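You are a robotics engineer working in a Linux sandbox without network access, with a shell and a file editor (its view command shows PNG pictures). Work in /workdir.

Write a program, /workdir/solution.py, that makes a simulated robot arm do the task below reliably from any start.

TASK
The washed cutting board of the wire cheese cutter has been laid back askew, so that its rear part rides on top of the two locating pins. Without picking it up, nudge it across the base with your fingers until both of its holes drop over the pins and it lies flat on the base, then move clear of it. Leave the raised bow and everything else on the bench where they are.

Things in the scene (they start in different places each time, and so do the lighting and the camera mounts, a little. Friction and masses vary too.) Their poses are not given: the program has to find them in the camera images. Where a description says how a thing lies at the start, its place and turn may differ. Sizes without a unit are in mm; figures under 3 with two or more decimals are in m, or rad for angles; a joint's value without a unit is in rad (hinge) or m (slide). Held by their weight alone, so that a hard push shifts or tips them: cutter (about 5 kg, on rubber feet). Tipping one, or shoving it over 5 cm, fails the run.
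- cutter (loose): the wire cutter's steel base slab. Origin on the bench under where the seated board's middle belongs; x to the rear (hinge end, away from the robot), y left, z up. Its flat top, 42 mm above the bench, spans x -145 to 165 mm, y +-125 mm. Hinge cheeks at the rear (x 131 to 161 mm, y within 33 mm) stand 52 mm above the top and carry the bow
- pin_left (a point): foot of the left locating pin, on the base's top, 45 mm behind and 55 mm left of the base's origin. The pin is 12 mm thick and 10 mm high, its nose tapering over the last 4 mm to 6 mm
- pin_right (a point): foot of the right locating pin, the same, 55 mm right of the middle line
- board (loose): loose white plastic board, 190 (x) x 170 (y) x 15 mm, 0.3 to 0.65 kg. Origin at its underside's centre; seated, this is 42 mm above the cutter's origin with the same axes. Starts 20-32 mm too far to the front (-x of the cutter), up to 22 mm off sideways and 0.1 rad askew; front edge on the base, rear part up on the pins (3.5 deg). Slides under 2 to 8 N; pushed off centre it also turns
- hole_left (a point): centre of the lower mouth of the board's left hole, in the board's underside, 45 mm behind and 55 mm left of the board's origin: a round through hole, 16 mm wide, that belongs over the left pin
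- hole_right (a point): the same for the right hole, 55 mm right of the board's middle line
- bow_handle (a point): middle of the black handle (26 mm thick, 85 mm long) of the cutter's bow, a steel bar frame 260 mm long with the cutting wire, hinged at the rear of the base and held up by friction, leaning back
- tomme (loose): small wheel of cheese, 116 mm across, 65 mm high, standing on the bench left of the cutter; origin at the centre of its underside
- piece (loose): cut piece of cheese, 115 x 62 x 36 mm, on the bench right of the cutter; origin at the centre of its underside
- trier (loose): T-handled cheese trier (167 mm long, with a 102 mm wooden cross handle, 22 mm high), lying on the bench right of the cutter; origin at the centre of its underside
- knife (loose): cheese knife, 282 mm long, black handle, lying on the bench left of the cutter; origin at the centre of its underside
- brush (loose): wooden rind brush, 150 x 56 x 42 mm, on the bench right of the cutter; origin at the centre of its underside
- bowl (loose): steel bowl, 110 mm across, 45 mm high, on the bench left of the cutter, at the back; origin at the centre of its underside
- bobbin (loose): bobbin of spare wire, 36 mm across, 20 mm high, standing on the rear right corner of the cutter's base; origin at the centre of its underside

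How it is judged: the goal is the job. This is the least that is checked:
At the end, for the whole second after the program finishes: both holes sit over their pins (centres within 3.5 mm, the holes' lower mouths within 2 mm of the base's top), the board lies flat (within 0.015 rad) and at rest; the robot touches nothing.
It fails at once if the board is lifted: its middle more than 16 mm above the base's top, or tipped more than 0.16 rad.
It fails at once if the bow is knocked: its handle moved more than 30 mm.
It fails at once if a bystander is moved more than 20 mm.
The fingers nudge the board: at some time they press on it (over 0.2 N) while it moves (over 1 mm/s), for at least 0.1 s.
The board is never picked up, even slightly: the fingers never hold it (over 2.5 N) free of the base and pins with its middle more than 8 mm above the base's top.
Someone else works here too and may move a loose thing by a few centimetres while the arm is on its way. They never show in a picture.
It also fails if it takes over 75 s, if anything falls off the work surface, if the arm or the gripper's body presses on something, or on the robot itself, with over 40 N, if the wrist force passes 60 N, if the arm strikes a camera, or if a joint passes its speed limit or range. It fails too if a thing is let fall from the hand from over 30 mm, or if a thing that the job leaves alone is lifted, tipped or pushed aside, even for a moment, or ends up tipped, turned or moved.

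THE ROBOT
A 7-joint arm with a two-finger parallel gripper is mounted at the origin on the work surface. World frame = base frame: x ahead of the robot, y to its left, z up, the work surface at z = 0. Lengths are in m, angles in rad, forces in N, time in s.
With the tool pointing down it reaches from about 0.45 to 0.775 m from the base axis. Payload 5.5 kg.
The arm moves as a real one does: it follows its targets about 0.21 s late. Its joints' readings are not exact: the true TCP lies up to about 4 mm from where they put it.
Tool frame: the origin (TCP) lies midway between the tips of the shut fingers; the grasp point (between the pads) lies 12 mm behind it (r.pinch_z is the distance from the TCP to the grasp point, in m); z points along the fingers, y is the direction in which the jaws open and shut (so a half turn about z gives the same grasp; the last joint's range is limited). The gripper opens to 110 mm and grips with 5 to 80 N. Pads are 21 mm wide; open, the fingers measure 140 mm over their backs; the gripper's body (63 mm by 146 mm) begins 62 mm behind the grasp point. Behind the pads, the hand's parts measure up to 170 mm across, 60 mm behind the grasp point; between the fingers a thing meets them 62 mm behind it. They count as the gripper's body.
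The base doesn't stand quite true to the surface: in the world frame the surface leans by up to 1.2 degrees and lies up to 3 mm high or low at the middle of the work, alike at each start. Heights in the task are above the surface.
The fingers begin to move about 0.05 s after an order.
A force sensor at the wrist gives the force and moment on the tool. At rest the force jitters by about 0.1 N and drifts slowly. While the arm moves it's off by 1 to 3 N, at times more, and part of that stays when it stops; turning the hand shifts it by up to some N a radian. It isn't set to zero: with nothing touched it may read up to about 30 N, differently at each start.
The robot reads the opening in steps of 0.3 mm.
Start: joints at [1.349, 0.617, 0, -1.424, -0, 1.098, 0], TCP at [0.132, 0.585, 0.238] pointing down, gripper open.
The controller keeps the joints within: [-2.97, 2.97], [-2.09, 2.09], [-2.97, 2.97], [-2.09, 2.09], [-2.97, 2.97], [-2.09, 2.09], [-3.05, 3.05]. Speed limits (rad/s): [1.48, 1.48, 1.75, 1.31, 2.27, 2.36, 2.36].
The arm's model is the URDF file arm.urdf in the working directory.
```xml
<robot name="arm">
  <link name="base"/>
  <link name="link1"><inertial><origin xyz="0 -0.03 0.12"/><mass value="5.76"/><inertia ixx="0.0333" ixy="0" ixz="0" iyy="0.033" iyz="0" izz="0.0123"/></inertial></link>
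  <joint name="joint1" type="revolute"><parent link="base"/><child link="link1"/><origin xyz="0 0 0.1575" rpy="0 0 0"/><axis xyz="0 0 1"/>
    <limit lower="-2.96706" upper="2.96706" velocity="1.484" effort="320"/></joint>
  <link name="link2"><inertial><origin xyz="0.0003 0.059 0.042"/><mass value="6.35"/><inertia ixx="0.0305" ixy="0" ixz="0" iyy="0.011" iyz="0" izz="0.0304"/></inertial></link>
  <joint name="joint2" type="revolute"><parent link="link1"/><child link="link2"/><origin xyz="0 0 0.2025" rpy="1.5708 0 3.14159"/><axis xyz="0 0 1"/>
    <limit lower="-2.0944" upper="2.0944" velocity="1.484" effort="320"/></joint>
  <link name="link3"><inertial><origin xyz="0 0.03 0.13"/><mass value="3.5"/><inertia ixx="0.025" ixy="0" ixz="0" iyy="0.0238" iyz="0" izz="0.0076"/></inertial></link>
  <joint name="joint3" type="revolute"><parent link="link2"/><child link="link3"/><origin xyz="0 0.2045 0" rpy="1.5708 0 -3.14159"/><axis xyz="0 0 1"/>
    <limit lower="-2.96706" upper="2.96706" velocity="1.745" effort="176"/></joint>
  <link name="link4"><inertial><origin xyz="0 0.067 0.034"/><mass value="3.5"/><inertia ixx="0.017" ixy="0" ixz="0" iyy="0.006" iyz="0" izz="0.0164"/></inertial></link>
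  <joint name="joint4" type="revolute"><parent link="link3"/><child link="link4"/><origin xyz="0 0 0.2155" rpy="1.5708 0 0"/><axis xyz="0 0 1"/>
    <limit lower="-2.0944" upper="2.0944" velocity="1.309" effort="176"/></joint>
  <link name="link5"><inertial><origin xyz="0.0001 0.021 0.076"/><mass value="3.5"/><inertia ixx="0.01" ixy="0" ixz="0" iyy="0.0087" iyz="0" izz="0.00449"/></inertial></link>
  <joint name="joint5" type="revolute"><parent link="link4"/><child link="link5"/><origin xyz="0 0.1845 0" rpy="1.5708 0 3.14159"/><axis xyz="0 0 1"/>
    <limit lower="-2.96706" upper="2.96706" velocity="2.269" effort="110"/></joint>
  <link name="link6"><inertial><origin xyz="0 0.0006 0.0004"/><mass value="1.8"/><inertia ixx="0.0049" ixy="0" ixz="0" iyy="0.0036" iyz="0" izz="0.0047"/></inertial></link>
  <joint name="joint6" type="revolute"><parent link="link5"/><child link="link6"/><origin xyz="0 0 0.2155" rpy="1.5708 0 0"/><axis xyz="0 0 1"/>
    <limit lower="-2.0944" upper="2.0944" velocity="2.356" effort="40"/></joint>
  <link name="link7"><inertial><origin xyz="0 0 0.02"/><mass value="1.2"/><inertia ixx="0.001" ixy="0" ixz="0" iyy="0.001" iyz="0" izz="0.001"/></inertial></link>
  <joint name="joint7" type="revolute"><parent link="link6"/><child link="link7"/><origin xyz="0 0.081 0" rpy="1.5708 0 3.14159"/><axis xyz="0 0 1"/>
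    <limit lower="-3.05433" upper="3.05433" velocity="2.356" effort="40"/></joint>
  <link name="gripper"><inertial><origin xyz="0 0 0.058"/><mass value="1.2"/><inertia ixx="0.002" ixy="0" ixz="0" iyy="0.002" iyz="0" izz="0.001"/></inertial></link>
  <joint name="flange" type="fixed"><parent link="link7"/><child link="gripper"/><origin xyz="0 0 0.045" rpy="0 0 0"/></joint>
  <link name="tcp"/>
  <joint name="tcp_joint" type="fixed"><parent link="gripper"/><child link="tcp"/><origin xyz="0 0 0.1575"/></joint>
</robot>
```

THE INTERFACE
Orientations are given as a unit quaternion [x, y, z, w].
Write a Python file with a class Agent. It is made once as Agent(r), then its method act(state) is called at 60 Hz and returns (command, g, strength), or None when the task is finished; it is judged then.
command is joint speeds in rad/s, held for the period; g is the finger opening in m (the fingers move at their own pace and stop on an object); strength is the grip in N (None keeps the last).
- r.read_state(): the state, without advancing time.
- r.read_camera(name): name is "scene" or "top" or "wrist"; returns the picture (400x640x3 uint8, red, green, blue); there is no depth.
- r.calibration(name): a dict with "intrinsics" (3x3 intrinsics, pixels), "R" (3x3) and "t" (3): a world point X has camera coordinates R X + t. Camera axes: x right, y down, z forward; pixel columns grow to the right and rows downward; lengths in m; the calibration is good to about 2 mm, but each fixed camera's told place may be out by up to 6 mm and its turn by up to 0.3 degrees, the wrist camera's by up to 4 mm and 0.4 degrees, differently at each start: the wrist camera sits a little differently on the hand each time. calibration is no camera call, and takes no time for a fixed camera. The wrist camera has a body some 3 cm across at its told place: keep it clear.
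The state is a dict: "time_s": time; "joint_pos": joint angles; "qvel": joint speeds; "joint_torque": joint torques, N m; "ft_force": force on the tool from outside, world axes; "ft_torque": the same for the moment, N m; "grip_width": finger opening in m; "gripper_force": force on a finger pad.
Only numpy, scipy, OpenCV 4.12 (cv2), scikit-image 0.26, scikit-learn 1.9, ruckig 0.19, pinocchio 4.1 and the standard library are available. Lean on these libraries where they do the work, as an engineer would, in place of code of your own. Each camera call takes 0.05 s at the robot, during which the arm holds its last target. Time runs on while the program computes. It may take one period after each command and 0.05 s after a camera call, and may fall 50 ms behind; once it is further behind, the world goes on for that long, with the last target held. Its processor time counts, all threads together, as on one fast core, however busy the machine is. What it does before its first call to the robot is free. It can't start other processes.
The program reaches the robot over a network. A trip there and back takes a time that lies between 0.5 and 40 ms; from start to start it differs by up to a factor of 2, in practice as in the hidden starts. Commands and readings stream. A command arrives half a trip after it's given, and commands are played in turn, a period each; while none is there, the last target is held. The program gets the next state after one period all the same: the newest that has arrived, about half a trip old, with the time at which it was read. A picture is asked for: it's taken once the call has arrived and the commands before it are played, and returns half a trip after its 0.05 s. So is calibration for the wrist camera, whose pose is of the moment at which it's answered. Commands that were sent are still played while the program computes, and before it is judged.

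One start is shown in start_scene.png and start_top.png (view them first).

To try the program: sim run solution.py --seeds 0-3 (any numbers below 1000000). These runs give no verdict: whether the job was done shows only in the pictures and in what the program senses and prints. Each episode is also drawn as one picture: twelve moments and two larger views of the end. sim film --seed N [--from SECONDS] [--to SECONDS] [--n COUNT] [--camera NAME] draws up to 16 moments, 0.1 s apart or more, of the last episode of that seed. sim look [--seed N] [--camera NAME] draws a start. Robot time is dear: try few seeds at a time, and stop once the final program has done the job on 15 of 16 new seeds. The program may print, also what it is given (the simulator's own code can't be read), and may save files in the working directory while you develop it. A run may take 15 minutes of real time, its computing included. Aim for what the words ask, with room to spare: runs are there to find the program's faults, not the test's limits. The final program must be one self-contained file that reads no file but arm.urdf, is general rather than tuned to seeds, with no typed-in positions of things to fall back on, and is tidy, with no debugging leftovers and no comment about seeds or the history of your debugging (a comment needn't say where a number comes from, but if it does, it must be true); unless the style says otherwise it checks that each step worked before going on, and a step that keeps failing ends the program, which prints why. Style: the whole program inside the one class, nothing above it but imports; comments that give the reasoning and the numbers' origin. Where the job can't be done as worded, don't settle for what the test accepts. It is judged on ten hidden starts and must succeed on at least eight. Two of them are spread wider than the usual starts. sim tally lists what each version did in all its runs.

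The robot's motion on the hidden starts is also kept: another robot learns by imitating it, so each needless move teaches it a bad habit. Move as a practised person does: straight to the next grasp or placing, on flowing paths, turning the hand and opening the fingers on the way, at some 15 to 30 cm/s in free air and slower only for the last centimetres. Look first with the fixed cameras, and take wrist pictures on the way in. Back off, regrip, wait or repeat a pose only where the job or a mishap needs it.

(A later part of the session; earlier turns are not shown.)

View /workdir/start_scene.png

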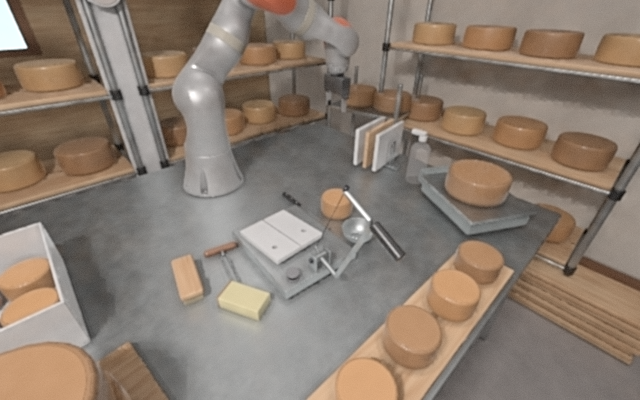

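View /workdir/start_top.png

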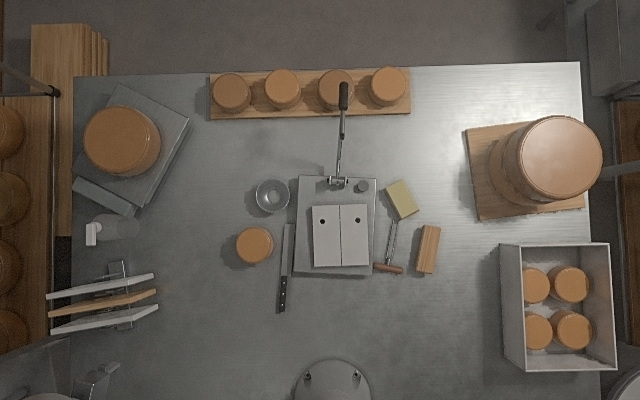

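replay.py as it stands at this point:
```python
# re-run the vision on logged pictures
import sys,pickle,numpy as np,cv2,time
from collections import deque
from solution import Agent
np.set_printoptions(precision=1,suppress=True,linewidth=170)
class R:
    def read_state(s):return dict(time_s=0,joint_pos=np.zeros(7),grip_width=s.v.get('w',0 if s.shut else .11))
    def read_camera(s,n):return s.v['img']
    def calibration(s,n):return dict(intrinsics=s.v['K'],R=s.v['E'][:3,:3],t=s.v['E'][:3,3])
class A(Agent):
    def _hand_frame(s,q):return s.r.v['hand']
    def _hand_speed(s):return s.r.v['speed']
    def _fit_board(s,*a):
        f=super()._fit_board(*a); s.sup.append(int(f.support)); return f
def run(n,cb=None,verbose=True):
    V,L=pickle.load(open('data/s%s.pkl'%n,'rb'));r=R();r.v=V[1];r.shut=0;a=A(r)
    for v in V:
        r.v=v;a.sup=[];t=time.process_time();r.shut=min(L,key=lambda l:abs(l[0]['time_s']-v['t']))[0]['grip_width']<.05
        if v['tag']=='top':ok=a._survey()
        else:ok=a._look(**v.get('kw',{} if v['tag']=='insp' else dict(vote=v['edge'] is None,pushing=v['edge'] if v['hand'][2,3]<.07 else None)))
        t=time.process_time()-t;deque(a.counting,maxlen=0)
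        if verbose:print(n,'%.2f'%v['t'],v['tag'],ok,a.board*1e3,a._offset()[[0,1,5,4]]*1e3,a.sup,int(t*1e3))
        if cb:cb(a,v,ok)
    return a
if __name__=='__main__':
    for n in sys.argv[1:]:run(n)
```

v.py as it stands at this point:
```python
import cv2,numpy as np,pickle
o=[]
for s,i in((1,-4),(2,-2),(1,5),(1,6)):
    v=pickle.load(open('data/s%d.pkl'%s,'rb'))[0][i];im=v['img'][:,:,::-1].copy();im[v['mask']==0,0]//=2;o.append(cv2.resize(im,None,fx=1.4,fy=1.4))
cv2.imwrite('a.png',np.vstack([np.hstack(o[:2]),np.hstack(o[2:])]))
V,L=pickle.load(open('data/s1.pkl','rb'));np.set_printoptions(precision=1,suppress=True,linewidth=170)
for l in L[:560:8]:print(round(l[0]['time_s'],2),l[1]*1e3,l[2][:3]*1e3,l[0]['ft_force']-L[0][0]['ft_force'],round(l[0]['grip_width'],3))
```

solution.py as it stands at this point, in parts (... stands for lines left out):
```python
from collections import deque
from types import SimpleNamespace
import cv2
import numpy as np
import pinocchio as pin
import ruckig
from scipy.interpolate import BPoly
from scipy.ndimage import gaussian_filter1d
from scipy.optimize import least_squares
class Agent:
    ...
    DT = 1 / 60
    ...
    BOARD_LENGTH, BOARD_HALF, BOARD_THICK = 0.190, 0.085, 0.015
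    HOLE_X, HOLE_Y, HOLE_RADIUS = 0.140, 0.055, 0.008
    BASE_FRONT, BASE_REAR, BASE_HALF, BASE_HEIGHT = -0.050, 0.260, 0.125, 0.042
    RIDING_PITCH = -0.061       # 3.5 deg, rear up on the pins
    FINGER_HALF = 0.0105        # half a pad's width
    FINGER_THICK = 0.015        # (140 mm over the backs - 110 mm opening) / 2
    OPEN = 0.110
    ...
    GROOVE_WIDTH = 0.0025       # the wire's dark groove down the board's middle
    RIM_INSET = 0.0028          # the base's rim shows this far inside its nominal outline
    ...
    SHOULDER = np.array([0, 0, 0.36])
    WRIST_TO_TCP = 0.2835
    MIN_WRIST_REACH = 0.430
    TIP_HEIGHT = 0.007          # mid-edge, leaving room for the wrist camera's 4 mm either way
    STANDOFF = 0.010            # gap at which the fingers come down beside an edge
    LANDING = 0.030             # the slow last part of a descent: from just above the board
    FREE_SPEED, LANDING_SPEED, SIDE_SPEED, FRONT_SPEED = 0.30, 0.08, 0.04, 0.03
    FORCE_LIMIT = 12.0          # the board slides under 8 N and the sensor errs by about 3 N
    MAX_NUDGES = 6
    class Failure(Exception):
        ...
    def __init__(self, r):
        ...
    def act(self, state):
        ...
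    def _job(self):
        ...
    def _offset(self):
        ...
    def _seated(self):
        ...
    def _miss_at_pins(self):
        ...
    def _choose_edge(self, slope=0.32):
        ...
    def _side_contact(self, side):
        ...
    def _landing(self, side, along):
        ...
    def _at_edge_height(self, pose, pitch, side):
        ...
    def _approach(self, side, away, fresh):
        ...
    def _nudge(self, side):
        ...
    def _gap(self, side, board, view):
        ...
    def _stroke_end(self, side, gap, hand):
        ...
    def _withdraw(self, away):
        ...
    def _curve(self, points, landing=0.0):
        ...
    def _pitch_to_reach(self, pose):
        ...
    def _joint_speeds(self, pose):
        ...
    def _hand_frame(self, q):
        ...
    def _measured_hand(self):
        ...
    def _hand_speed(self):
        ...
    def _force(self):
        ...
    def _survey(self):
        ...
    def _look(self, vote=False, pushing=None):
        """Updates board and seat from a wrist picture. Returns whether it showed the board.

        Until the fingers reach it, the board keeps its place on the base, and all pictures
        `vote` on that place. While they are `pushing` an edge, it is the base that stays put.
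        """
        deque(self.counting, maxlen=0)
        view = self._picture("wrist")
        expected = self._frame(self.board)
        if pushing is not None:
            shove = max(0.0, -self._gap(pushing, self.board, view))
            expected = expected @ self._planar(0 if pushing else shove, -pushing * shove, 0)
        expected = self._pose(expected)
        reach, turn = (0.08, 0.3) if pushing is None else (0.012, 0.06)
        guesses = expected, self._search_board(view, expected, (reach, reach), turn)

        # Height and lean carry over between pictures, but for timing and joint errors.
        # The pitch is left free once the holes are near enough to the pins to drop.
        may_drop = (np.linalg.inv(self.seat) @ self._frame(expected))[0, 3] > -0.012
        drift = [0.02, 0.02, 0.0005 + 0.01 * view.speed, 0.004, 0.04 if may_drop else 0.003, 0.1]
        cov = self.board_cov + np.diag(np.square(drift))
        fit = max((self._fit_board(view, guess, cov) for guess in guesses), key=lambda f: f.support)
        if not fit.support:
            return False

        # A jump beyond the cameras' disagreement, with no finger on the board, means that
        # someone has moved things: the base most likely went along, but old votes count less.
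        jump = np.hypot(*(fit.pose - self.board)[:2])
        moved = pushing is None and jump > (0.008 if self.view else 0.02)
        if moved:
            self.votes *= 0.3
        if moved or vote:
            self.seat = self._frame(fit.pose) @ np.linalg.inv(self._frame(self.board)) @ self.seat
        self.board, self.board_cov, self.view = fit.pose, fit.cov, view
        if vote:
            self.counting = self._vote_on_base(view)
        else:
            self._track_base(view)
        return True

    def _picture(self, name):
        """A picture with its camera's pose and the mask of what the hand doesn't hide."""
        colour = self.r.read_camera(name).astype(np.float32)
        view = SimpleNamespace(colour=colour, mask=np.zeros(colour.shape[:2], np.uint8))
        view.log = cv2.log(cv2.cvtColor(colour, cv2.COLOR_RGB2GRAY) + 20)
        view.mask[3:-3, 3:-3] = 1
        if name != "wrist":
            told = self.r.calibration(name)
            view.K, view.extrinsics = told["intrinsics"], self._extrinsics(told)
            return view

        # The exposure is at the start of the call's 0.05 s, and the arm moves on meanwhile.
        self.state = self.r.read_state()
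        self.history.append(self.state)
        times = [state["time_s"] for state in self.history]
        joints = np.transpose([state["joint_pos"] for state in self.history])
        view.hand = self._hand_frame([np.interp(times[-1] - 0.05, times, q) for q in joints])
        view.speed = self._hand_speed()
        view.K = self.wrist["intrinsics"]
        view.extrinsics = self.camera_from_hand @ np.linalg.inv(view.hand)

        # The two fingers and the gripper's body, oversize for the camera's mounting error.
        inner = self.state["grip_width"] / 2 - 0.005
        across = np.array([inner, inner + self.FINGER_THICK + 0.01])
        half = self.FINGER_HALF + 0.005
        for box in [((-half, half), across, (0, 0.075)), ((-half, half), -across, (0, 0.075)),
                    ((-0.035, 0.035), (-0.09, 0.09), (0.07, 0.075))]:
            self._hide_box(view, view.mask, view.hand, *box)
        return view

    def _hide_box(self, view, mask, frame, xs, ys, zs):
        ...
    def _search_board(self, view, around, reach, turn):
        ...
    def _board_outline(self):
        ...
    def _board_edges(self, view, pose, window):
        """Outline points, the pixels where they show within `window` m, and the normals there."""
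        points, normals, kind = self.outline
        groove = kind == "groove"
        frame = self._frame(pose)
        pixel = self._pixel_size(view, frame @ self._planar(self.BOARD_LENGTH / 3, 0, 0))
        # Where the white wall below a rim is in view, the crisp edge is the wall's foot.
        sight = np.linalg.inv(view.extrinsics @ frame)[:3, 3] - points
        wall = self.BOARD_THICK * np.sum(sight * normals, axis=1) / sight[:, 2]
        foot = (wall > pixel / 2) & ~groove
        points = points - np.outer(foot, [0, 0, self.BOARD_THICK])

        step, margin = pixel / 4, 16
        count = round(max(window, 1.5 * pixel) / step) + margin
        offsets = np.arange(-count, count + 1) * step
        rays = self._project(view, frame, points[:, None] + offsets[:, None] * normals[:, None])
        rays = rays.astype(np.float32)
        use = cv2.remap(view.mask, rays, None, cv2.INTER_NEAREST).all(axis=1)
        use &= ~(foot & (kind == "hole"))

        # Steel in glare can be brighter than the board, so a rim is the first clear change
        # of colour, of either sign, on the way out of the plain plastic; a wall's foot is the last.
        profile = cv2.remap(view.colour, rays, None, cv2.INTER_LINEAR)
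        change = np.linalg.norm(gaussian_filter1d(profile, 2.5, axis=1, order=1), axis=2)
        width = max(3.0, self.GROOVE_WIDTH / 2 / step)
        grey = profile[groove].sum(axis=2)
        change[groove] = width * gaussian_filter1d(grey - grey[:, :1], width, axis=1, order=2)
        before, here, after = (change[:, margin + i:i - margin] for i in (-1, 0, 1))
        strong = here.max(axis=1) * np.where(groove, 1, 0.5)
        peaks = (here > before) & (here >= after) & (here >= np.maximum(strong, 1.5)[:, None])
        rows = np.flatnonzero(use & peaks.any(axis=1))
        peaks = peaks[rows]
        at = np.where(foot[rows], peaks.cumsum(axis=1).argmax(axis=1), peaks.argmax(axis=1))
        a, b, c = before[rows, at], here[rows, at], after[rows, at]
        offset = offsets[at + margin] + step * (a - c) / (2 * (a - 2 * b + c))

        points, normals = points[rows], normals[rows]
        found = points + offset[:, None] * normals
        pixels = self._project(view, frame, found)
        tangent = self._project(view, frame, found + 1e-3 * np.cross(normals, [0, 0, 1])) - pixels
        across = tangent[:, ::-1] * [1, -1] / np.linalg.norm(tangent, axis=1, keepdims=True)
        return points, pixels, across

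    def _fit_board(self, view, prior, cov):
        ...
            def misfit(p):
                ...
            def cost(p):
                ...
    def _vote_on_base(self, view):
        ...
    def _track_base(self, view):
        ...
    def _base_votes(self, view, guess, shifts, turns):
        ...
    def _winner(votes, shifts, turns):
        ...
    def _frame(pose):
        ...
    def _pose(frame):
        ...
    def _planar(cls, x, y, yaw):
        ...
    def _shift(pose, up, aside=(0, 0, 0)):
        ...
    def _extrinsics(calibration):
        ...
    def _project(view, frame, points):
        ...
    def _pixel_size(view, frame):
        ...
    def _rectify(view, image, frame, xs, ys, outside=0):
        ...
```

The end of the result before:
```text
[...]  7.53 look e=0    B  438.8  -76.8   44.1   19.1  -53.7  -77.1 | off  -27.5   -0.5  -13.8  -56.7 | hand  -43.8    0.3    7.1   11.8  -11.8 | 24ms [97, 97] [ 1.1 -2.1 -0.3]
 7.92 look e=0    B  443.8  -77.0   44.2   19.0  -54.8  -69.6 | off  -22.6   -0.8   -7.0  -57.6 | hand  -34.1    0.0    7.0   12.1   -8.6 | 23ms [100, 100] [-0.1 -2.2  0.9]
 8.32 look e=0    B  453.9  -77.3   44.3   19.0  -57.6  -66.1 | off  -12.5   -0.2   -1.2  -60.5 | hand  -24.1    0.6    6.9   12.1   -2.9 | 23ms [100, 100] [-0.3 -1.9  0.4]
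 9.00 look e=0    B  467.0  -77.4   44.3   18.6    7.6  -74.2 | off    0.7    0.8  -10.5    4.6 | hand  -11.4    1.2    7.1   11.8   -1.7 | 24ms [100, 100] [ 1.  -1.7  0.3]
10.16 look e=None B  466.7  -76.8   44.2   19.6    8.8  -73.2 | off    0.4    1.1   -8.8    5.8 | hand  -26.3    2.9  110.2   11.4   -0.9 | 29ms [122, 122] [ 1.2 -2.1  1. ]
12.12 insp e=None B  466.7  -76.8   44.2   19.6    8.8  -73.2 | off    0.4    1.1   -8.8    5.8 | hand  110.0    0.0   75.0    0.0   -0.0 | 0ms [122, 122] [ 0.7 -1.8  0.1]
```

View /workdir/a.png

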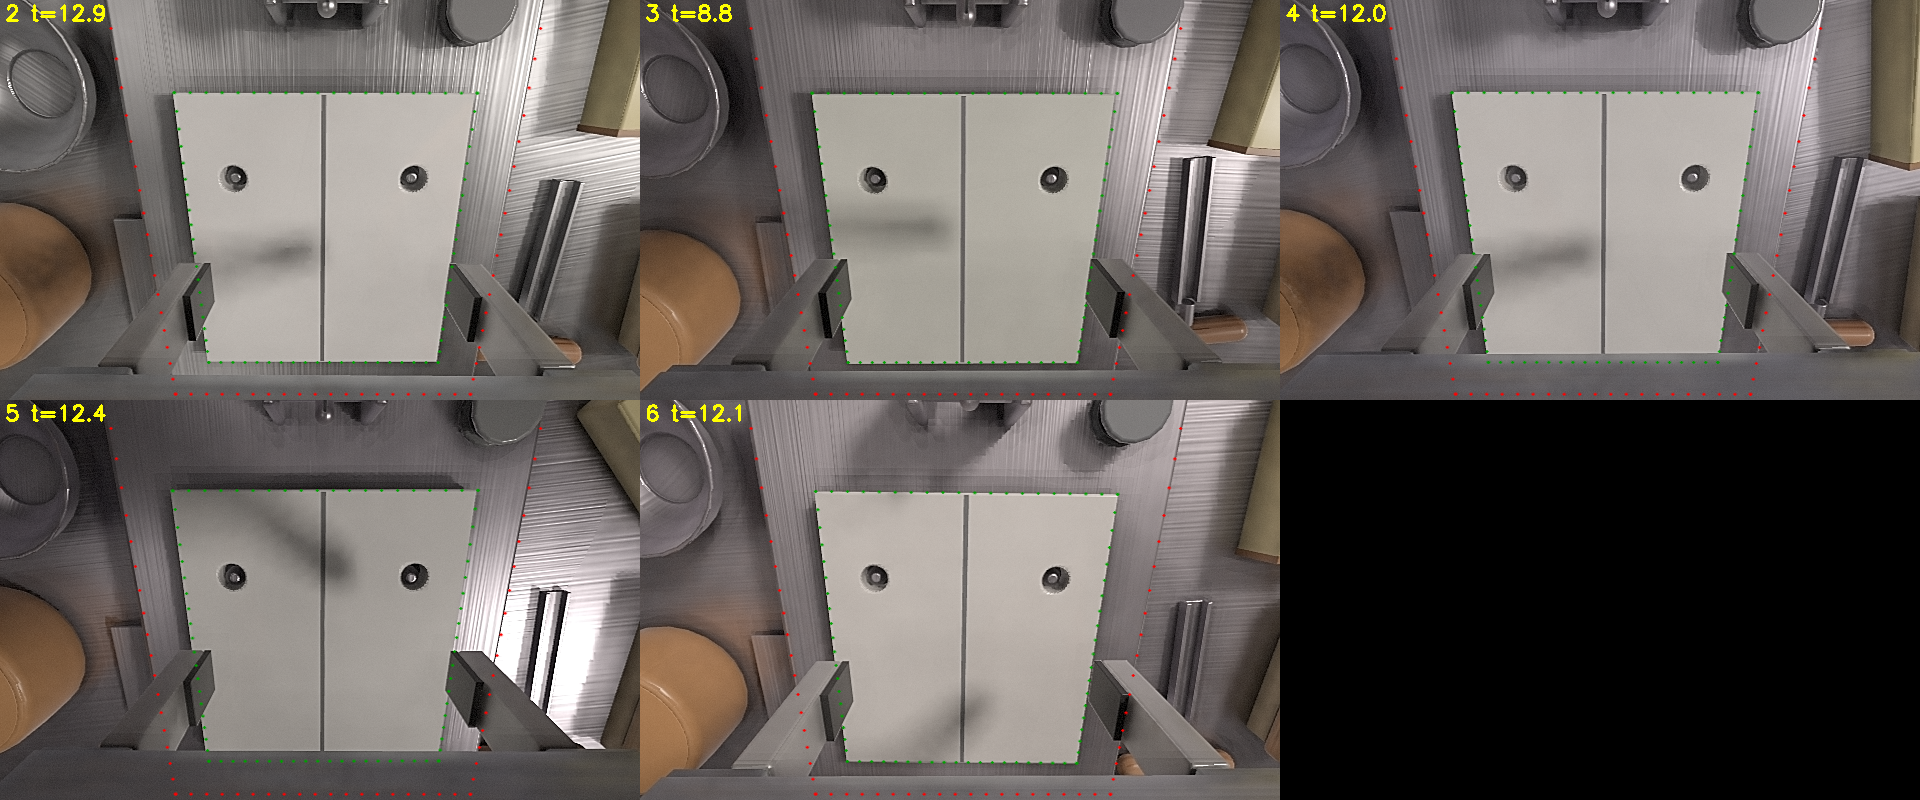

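```bash
cd /workdir; cat > v.py <<'E'
from replay import *
o=[]
def cb(a,v,ok):
    if any(abs(v['t']-t)<.02 for t in ts):
        z=1.5;im=cv2.resize(v['img'][:,:,::-1],None,fx=z,fy=z);w=a.view
        P,U,N=a._board_edges(w,a.board,.002);r=((a._project(w,a._frame(a.board),P)-U)*N).sum(1)
        for u,e in zip(U,r):cv2.circle(im,tuple(((u+.5)*z).astype(int).tolist()),2,(0,200,0) if abs(e)<.8 else (255,0,255),-1)
        C=np.array([(-.0472,.1222,0),(.2572,.1222,0),(.2572,-.1222,0),(-.0472,-.1222,0),(-.0472,.1222,0)])
        for i in range(4):
            for u in a._project(w,a.seat,np.linspace(C[i],C[i+1],20)):cv2.circle(im,tuple(((u+.5)*z).astype(int).tolist()),1,(0,0,255),-1)
        o.append(im)
ts=[3.02,3.69];run(4,cb,0);ts=[3.0,3.68,7.29,8.53];run(5,cb,0)
cv2.imwrite('a.png',np.vstack([np.hstack(o[i:i+2]) for i in(0,2,4)]))
E
OMP_NUM_THREADS=1 python3 v.py
```

View /workdir/a.png

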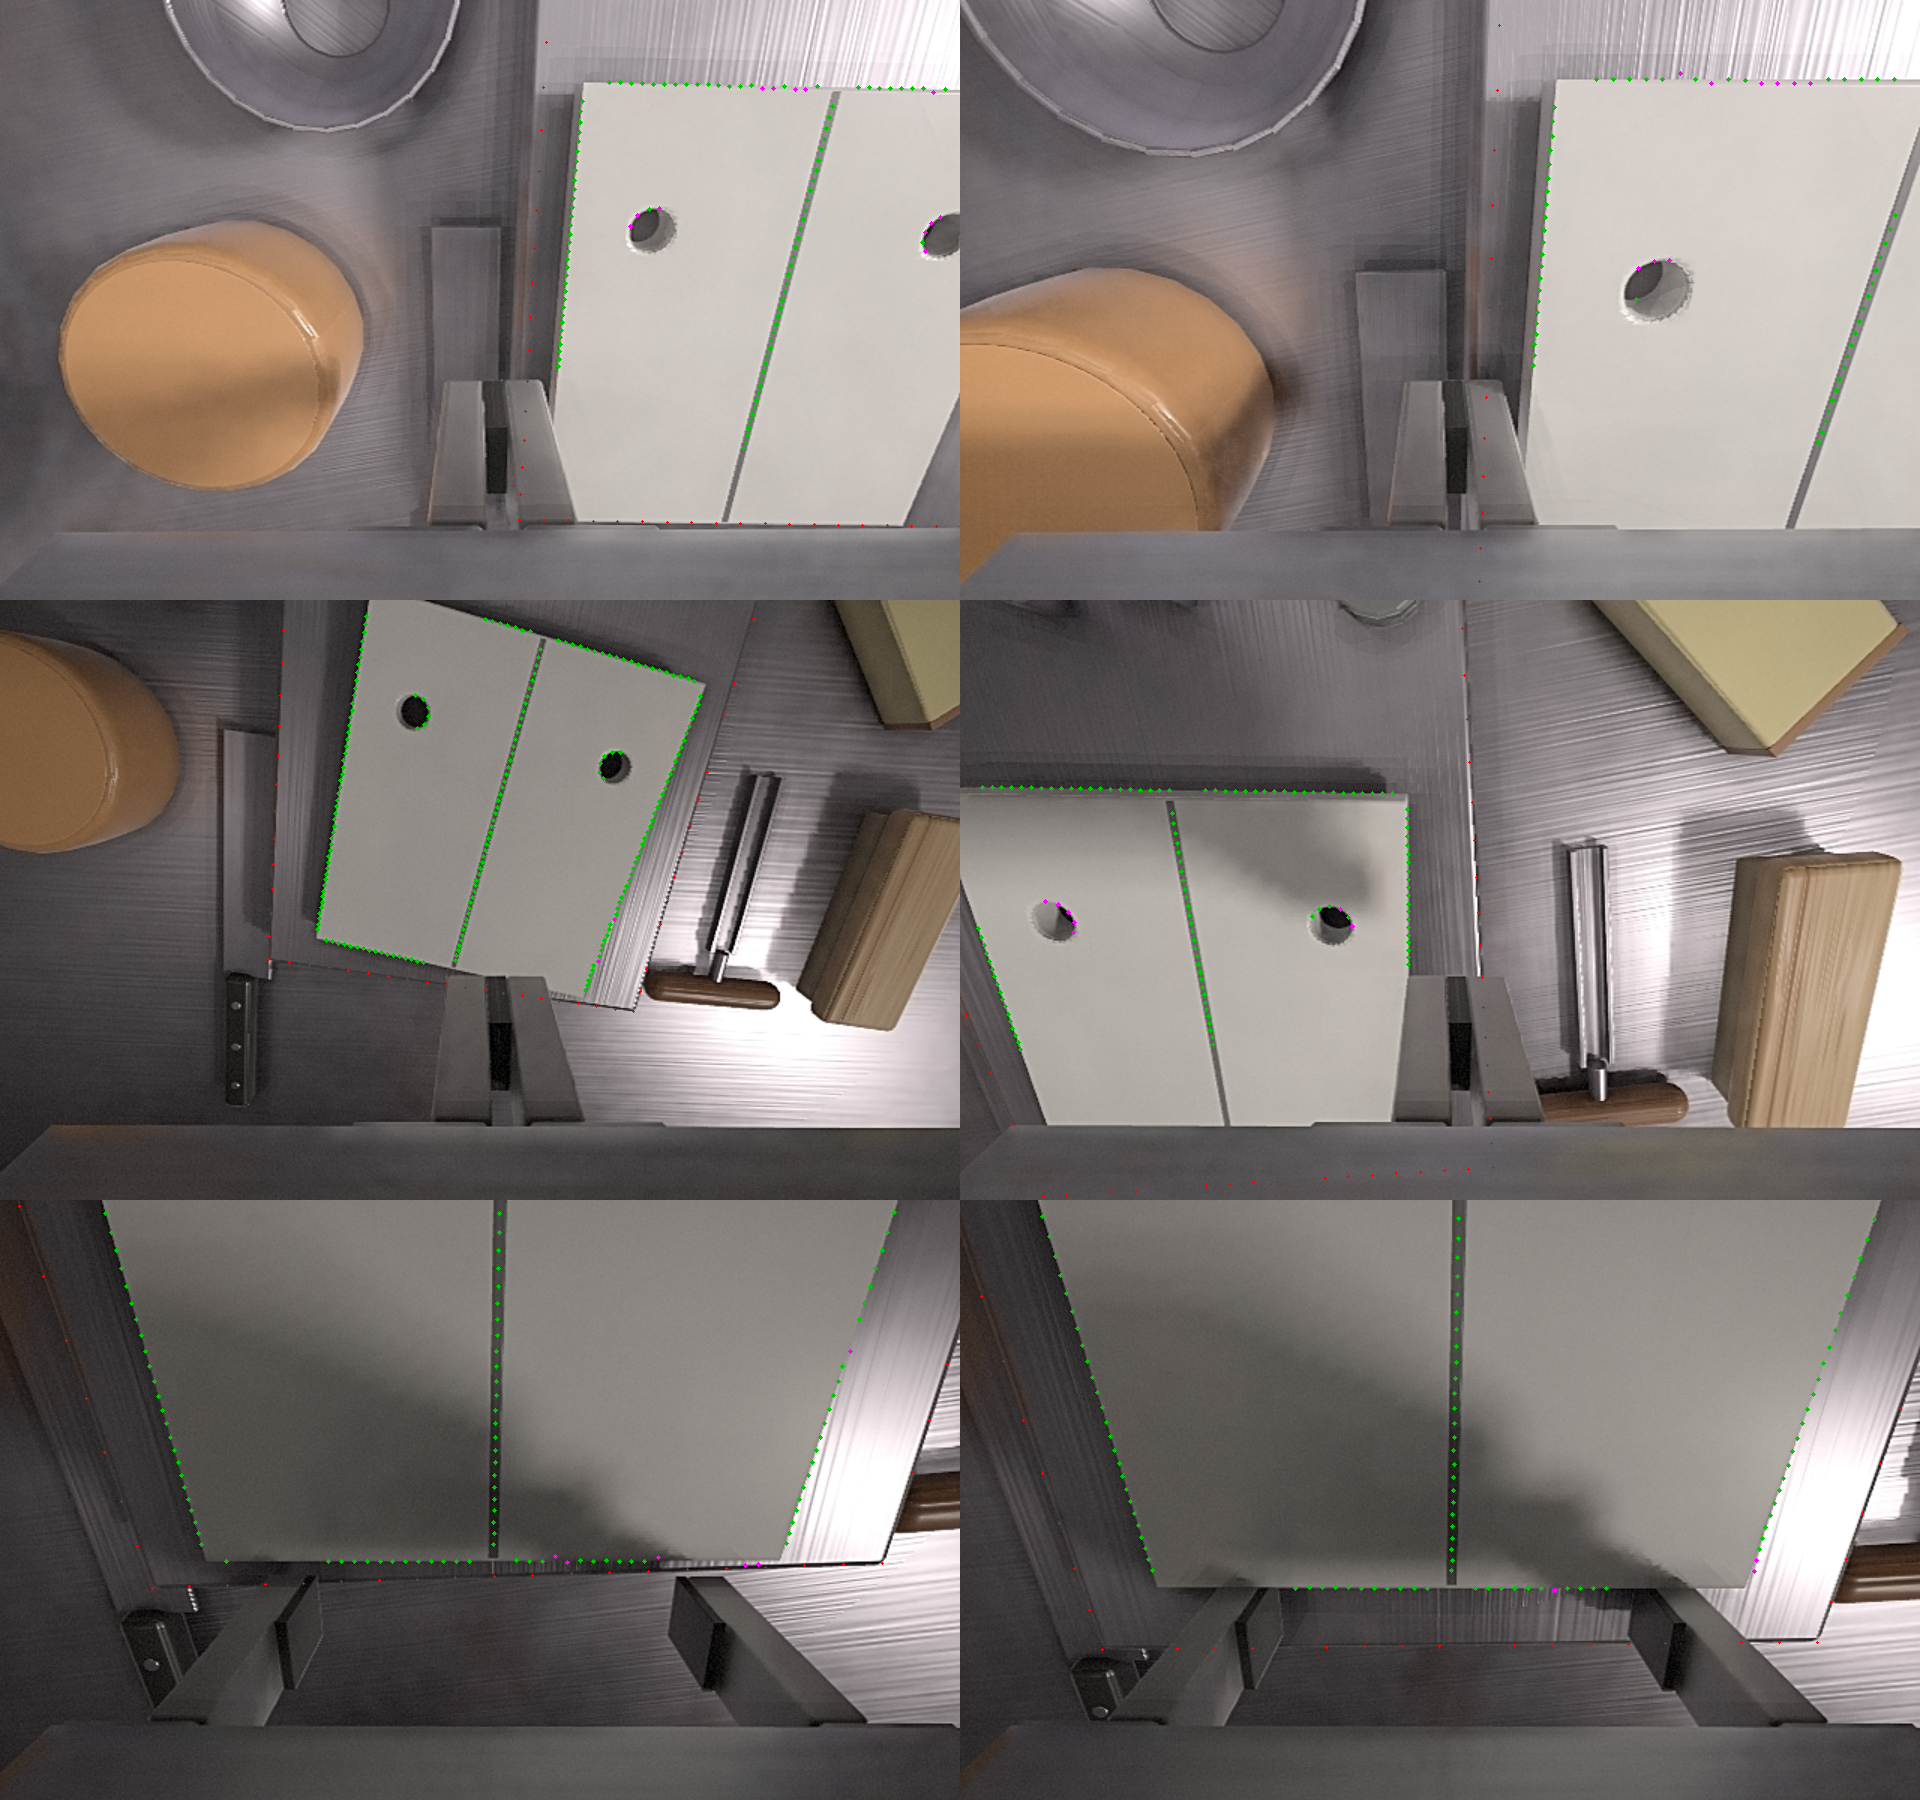

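```bash
cd /workdir; python3 - <<'E'
s=open('solution.py').read()
def rep(a,b):
    global s
    assert s.count(a)==1,(s.count(a),a)
    s=s.replace(a,b)
def block(a,b,new):
    global s
    i=s.index(a);j=s.index(b,i);s=s[:i]+new+s[j:]
block("        # Where the white wall below","        step, margin","")
rep('''        use &= ~(foot & (kind == "hole"))
''','')
rep("plain plastic; a wall's foot is the last.","plain plastic.")
rep('''        before, here, after = (''','''        # Where the wall below a rim is in view, either the rim or the wall's foot may be the
        # bolder edge, so the two are sought as a pair. In a hole the foot is often hidden.
        sight = np.linalg.inv(view.extrinsics @ frame)[:3, 3] - points
        wall = self.BOARD_THICK * np.sum(sight * normals, axis=1) / (sight[:, 2] + self.BOARD_THICK)
        wall = np.where(groove | (wall < pixel / 2), 0, np.round(wall / step)).astype(int)
        foot = np.minimum(np.arange(len(offsets)) + wall[:, None], len(offsets) - 1)
        change = np.sqrt(change.clip(0) * np.take_along_axis(change.clip(0), foot, axis=1))
        use &= (wall == 0) | ((kind == "edge") & (wall < beyond))

        before, here, after = (''')
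rep("change[:, margin + i:i - margin]","change[:, margin + i:i - margin - beyond]")
rep("step, margin = pixel / 4, 16","step, margin, beyond = pixel / 4, 16, 48     # spare samples for the filters and the walls")
rep("np.arange(-count, count + 1) * step","np.arange(-count, count + beyond + 1) * step")
rep("cv2.INTER_NEAREST).all(axis=1)","cv2.INTER_NEAREST)[:, :-beyond].all(axis=1)")
block("        peaks = peaks[rows]","        a, b, c =","        at = peaks[rows].argmax(axis=1)\n")
rep("(-0.035, 0.035)","(-0.032, 0.032)")
rep("0.0005 + 0.01 * view.speed","0.0003 + 0.005 * view.speed")
open('solution.py','w').write(s)
E
cat > truth.py <<'E'
from replay import *
crops=[];HR=[]
def cb(a,v,ok):
    rec.append((v,a.board.copy(),a.seat.copy(),a._offset(),ok))
    if v['tag']!='insp':return
    w=a.view;B=a._frame(a.board);g=np.arange(-50,51)*.0002;pp=[]
    for sy in(1,-1):
        im=a._rectify(w,w.log,B@a._frame([.14,sy*.055,.010,0,0,0]),g,g);b=cv2.GaussianBlur(im,(0,0),1.5);gx,gy=np.gradient(b)
        th=np.arange(48)*np.pi/24;best=(-1,)
        for i in range(36,65):
            for j in range(36,65):
                I=(i+14.5*np.cos(th)).round().astype(int);J=(j+14.5*np.sin(th)).round().astype(int)
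                best=max(best,(np.sqrt(np.maximum(0,-(gx[I,J]*np.cos(th)+gy[I,J]*np.sin(th)))).sum(),i,j))
        pp.append([g[best[1]],g[best[2]]]);c=cv2.cvtColor(np.clip((np.exp(im)-20)*1.4,0,255).astype(np.uint8),8);cv2.circle(c,(best[2],best[1]),15,(0,0,255));crops.append(c)
    a.true=-np.mean(pp,0)*1e3
for n in sys.argv[1:]:
    rec=[];a=run(n,cb,0);o=rec[-3][3]*1e3
    print(n,'hole-pin true',a.true,'est err',np.array([o[0],o[1]+.14*o[5]])-a.true,'z',np.array([r[1][2] for r in rec[1:]])*1e3-rec[-3][1][2]*1e3,'lost',sum(r[4] is False for r in rec))
    print('    votes',[(r[3][[0,1,5]]*1e3).round(1).tolist() for r in rec[:4]])
crops+=[crops[0]*0]*(-len(crops)%10)
cv2.imwrite('b.png',cv2.resize(np.vstack([np.hstack(crops[i:i+10]) for i in range(0,len(crops),10)]),None,fx=1.6,fy=1.6))
E
OMP_NUM_THREADS=1 python3 truth.py 0 1 2 3 4 5 6; OMP_NUM_THREADS=1 python3 replay.py 4 5
```

View /workdir/b.png

```text
0 hole-pin true [ 0.2 -0. ] est err [18.3 -0.7] z [-1.3 -3.2 -1.2 -0.2 -0.3 -0.2  0.   0.2  0.3] lost 0
    votes [[-21.0, 2.7, 12.0], [-21.5, 3.8, 8.0], [-22.5, 4.4, 4.0], [-22.5, 4.4, 4.0]]
1 hole-pin true [ 2. -0.] est err [0.8 0.8] z [-1.5 -1.4 -1.  -0.9 -1.  -1.1 -0.4 -0.2 -0.1 -0.   0.1  0.   0.  -0.1 -0.1] lost 0
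    votes [[-27.5, 14.5, 0.0], [-26.5, 13.3, 8.0], [-27.0, 13.3, 8.0], [-27.0, 13.3, 8.0]]
2 hole-pin true [0.3 0.6] est err [-0.2 -0. ] z [-0.7 -1.5 -1.2 -1.6 -1.4 -1.5 -1.4 -0.7 -0.9 -0.5 -0.3 -0.2  0.   0.  -0. ] lost 0
    votes [[-24.0, -9.8, -48.0], [-24.0, -8.9, -44.0], [-24.0, -8.9, -44.0], [-24.0, -8.9, -44.0]]
3 hole-pin true [0.3 0.4] est err [ 0.4 -0.5] z [-1.1 -0.7 -0.4 -0.2 -0.2 -0.1 -0.   0.  -0.1  0.1] lost 0
    votes [[-27.0, -5.1, 44.0], [-26.5, -5.1, 44.0], [-27.0, -5.2, 48.0], [-27.0, -5.1, 44.0]]
4 hole-pin true [0.7 0.4] est err [ 0.9 -0.4] z [-1.  -0.2  0.2  0.3  0.3  0.2  0.1 -0.6 -0.4 -0.2 -0.1 -0.   0.   0.1  0.2] lost 0
    votes [[-28.0, 19.5, 0.0], [-28.0, 23.5, 0.0], [-28.0, 23.5, 0.0], [-28.0, 23.5, 0.0]]
5 hole-pin true [1.9 0.2] est err [ 0.3 -0.9] z [ 0.7  1.1  2.   1.6  1.4  1.4  0.7  0.1 -0.  -0.   0.   0.  -0.  -0. ] lost 0
    votes [[-26.9, 2.6, -80.0], [-26.9, 4.7, -84.0], [-28.4, 6.0, -96.0], [-28.4, 6.0, -96.0]]
6 hole-pin true [ 0.4 -0.1] est err [2.1 0.2] z [-3.3 -2.1 -1.  -1.  -0.9 -1.1 -0.5 -0.3 -0.3 -0.2 -0.1  0.  -0.1 -0. ] lost 0
    votes [[-25.5, 4.8, 28.0], [-22.5, 3.1, 36.0], [-22.5, 3.7, 32.0], [-22.5, 3.6, 36.0]]
4 0.01 top None [ 431.3   97.8   42.     1.9  -62.3 -217.3] [-28.   19.5   0.  -61. ] [252] 89
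4 2.32 vote True [ 431.9   94.4   39.9    9.5  -54.9 -215.5] [-28.   23.5   0.  -61. ] [161, 161] 35
4 2.62 vote True [ 432.1   95.    40.7   12.5  -52.7 -217.3] [-28.   23.5   0.  -61. ] [202, 202] 34
4 3.02 vote True [ 432.5   94.9   41.1   13.   -51.9 -218.3] [-28.   23.5   0.  -61. ] [104, 104] 33
4 3.69 look True [ 433.    94.5   41.2   11.4  -51.4 -218.2] [-27.5  23.2   0.1 -60.5] [59, 59] 35
4 4.10 look True [ 432.9   94.5   41.2    9.2  -50.6 -219.1] [-27.6  23.2  -1.  -59.7] [56, 56] 24
4 4.42 look True [ 430.9   87.8   41.1    7.6  -50.  -223.5] [-28.   16.2  -5.5 -59.1] [58, 62] 25
4 5.03 look True [ 426.9   73.2   41.     6.2  -50.  -229.7] [-28.8   1.  -11.8 -59.1] [64, 61] 26
4 6.24 look True [ 425.5   72.2   40.3   15.1  -49.8 -229.2] [-29.5   0.7 -10.7 -59. ] [126, 126] 38
4 6.91 look True [ 426.6   72.6   40.5   15.5  -49.8 -229.3] [-28.4   1.1 -10.9 -59.1] [95, 96] 40
4 7.38 look True [ 427.    72.4   40.7   15.7  -49.9 -228.8] [-28.1   1.  -10.3 -59.1] [94, 94] 30
4 7.78 look True [ 431.6   71.1   40.8   15.6  -51.5 -221.2] [-23.3   0.7  -1.9 -60.6] [100, 100] 31
4 8.18 look True [ 441.3   68.5   40.9   15.5  -53.6 -218.5] [-13.2   0.   -1.5 -62.7] [100, 100] 29
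4 8.89 look True [ 455.7   65.1   40.9   15.8   12.2 -214.6] [ 1.6 -0.4  2.9  3.1] [91, 92] 31
4 10.06 look True [ 455.3   65.7   41.    14.5    0.9 -217.2] [ 0.9  0.3 -1.1 -8.2] [117, 117] 36
4 12.03 insp True [ 455.7   65.9   41.1   16.3    5.6 -216. ] [ 1.3  0.4  0.1 -3.4] [136, 136] 34
5 0.01 top None [ 425.8   42.8   43.4    1.   -61.8 -202.6] [-26.9   2.6 -80.  -61. ] [254] 74
5 3.00 vote True [ 426.4   39.6   42.    17.3  -55.2 -211.8] [-26.9   4.7 -84.  -61. ] [203, 203] 32
5 3.29 vote True [ 427.1   39.5   42.4   18.6  -53.7 -211.8] [-28.4   6.  -96.  -61. ] [210, 210] 31
5 3.68 vote True [ 427.6   38.7   43.3   16.5  -54.3 -211.5] [-28.4   6.  -96.  -61. ] [102, 102] 32
5 4.34 look True [ 427.5   38.6   42.9   17.5  -52.3 -209.6] [-28.5   5.8 -94.1 -59.1] [50, 50] 35
5 4.75 look True [ 427.5   38.8   42.8   18.9  -52.2 -210.3] [-28.5   6.1 -94.7 -59.2] [46, 46] 24
5 5.36 look True [ 423.4   41.9   42.8   20.3  -51.9 -165.1] [-32.8   8.6 -49.4 -58. ] [44, 44] 28
5 6.63 look True [ 422.2   41.    42.    12.8  -50.5 -159.1] [-32.5   7.2 -41.7 -56.1] [110, 110] 41
5 7.29 look True [ 421.7   41.    41.4   14.4  -53.3 -160.5] [-31.8   6.9 -38.4 -59.1] [92, 92] 41
5 7.75 look True [ 421.8   41.    41.3   14.1  -54.5 -161.5] [-30.7   6.8 -37.9 -60.3] [94, 95] 30
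5 8.14 look True [ 430.    38.4   41.3   13.8  -56.9 -149.7] [-23.1   4.9 -26.8 -62.5] [95, 95] 31
5 8.53 look True [ 439.4   35.2   41.4   13.8  -59.2 -137.8] [-13.4   2.6 -15.6 -64.6] [95, 94] 32
5 9.24 look True [ 454.5   30.    41.3   14.1    5.6 -121.1] [ 2.2 -0.8  0.1  0.4] [94, 93] 32
5 10.40 look True [ 454.1   30.1   41.3   15.2    3.7 -119.7] [ 1.8 -0.1  1.5 -1.5] [102, 102] 36
5 12.36 insp True [ 454.9   31.4   41.3   15.8    0.4 -120.7] [ 2.5  0.7 -0.1 -4.8] [132, 132] 36
```

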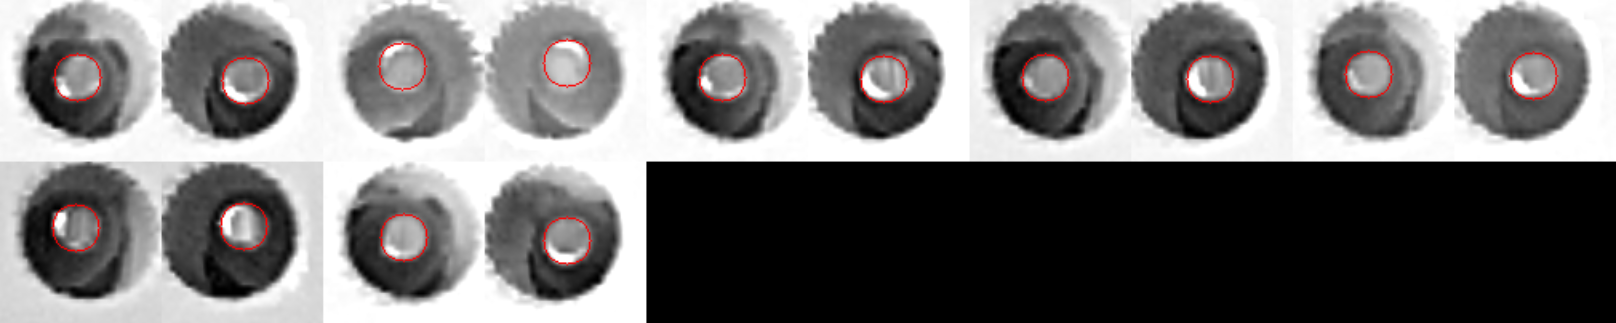

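```bash
cd /workdir; export OMP_NUM_THREADS=1; python3 replay.py 0 6; sed -i 's/^ts=.*/ts=[2.73,3.04,7.06,8.32];run(6,cb,0);ts=[5.09,5.95];run(0,cb,0)/' v.py; python3 v.py
```

View /workdir/a.png

```text
0 0.01 top None [ 460.9   -0.5   45.2    0.6  -63.1 -237.2] [-21.    2.7  12.  -61. ] [254] 96
0 2.54 look True [ 450.5   -5.1   42.9   19.4  -56.8 -241.4] [-21.5   3.8   8.  -61. ] [0, 101] 40
0 2.97 look True [ 430.    -1.1   41.1   18.4  -51.9 -247.9] [-22.5   4.4   4.  -61. ] [116, 120] 35
0 3.42 look True [ 432.6   -0.2   43.1   19.5  -50.8 -244.5] [-22.5   4.4   4.  -61. ] [124, 122] 36
0 4.17 look True [ 451.3   -5.4   44.1   20.   -51.7 -243.2] [ -3.1   3.7   8.3 -61.9] [96, 97] 33
0 4.67 look True [ 451.5   -5.6   44.    19.9  -54.8 -243.3] [ -2.9   3.7   6.1 -64.9] [95, 95] 30
0 5.09 look True [ 455.4   -7.3   44.    20.3  -55.1 -244. ] [  1.2   3.5   6.1 -65.2] [102, 102] 30
0 5.95 look True [ 471.4  -14.4   44.3   20.4   12.9 -252.9] [18.5  0.  -4.8  2.5] [101, 102] 32
0 7.12 look True [ 471.   -13.3   44.5   20.7   10.3 -252.3] [16.2  0.8 -5.8 -0.1] [127, 127] 35
0 8.88 insp True [ 471.4  -13.1   44.5   21.5    5.8 -252. ] [16.6  0.7 -3.8 -4.6] [136, 136] 36
6 0.01 top None [444.1 -71.7  41.7   0.1 -61.3 -24.7] [-25.5   4.8  28.  -61. ] [254] 79
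6 2.73 vote True [440.1 -73.4  41.1   5.1 -63.  -30.7] [-22.5   3.1  36.  -61. ] [181, 181] 33
6 3.04 vote True [441.3 -72.   42.3   7.5 -60.3 -34.3] [-22.5   3.7  32.  -61. ] [153, 158] 35
6 3.43 vote True [441.4 -71.3  43.4   9.1 -59.7 -36.5] [-22.5   3.6  36.  -61. ] [80, 80] 32
6 4.10 look True [441.8 -71.9  43.4   7.2 -59.6 -35.2] [-22.    3.   37.2 -61. ] [53, 54] 37
6 4.52 look True [441.8 -72.4  43.5   5.5 -60.5 -35.1] [-22.    2.6  37.2 -61.9] [51, 51] 24
6 5.11 look True [438.3 -77.   43.3   4.3 -60.  -72.3] [-25.2  -2.3  -0.1 -61.6] [48, 48] 26
6 6.40 look True [438.4 -76.4  43.9  17.8 -56.2 -76.8] [-26.2  -1.4  -0.8 -57.9] [130, 130] 38
6 7.06 look True [438.5 -76.8  44.1  18.8 -54.9 -77.4] [-26.   -1.2  -3.7 -56.6] [97, 97] 41
6 7.53 look True [438.8 -76.8  44.1  19.1 -53.8 -77.1] [-25.8  -0.8  -5.6 -55.5] [97, 97] 29
6 7.92 look True [443.8 -77.   44.2  19.  -54.7 -69.6] [-20.8  -0.8   2.7 -56.3] [100, 100] 29
6 8.32 look True [453.9 -77.3  44.3  19.1 -58.7 -66.1] [-10.7  -0.1   6.2 -60.2] [100, 100] 29
6 9.00 look True [467.1 -77.4  44.4  18.6   9.2 -74.2] [ 2.5  1.  -6.1  7.6] [100, 100] 30
6 10.16 look True [466.7 -76.8  44.3  19.7   9.8 -73.2] [ 1.3  1.4 -5.2  8.2] [122, 122] 39
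6 12.12 insp True [466.8 -76.5  44.4  20.3   2.5 -73.3] [ 1.4  1.3 -4.3  0.9] [140, 140] 38
```

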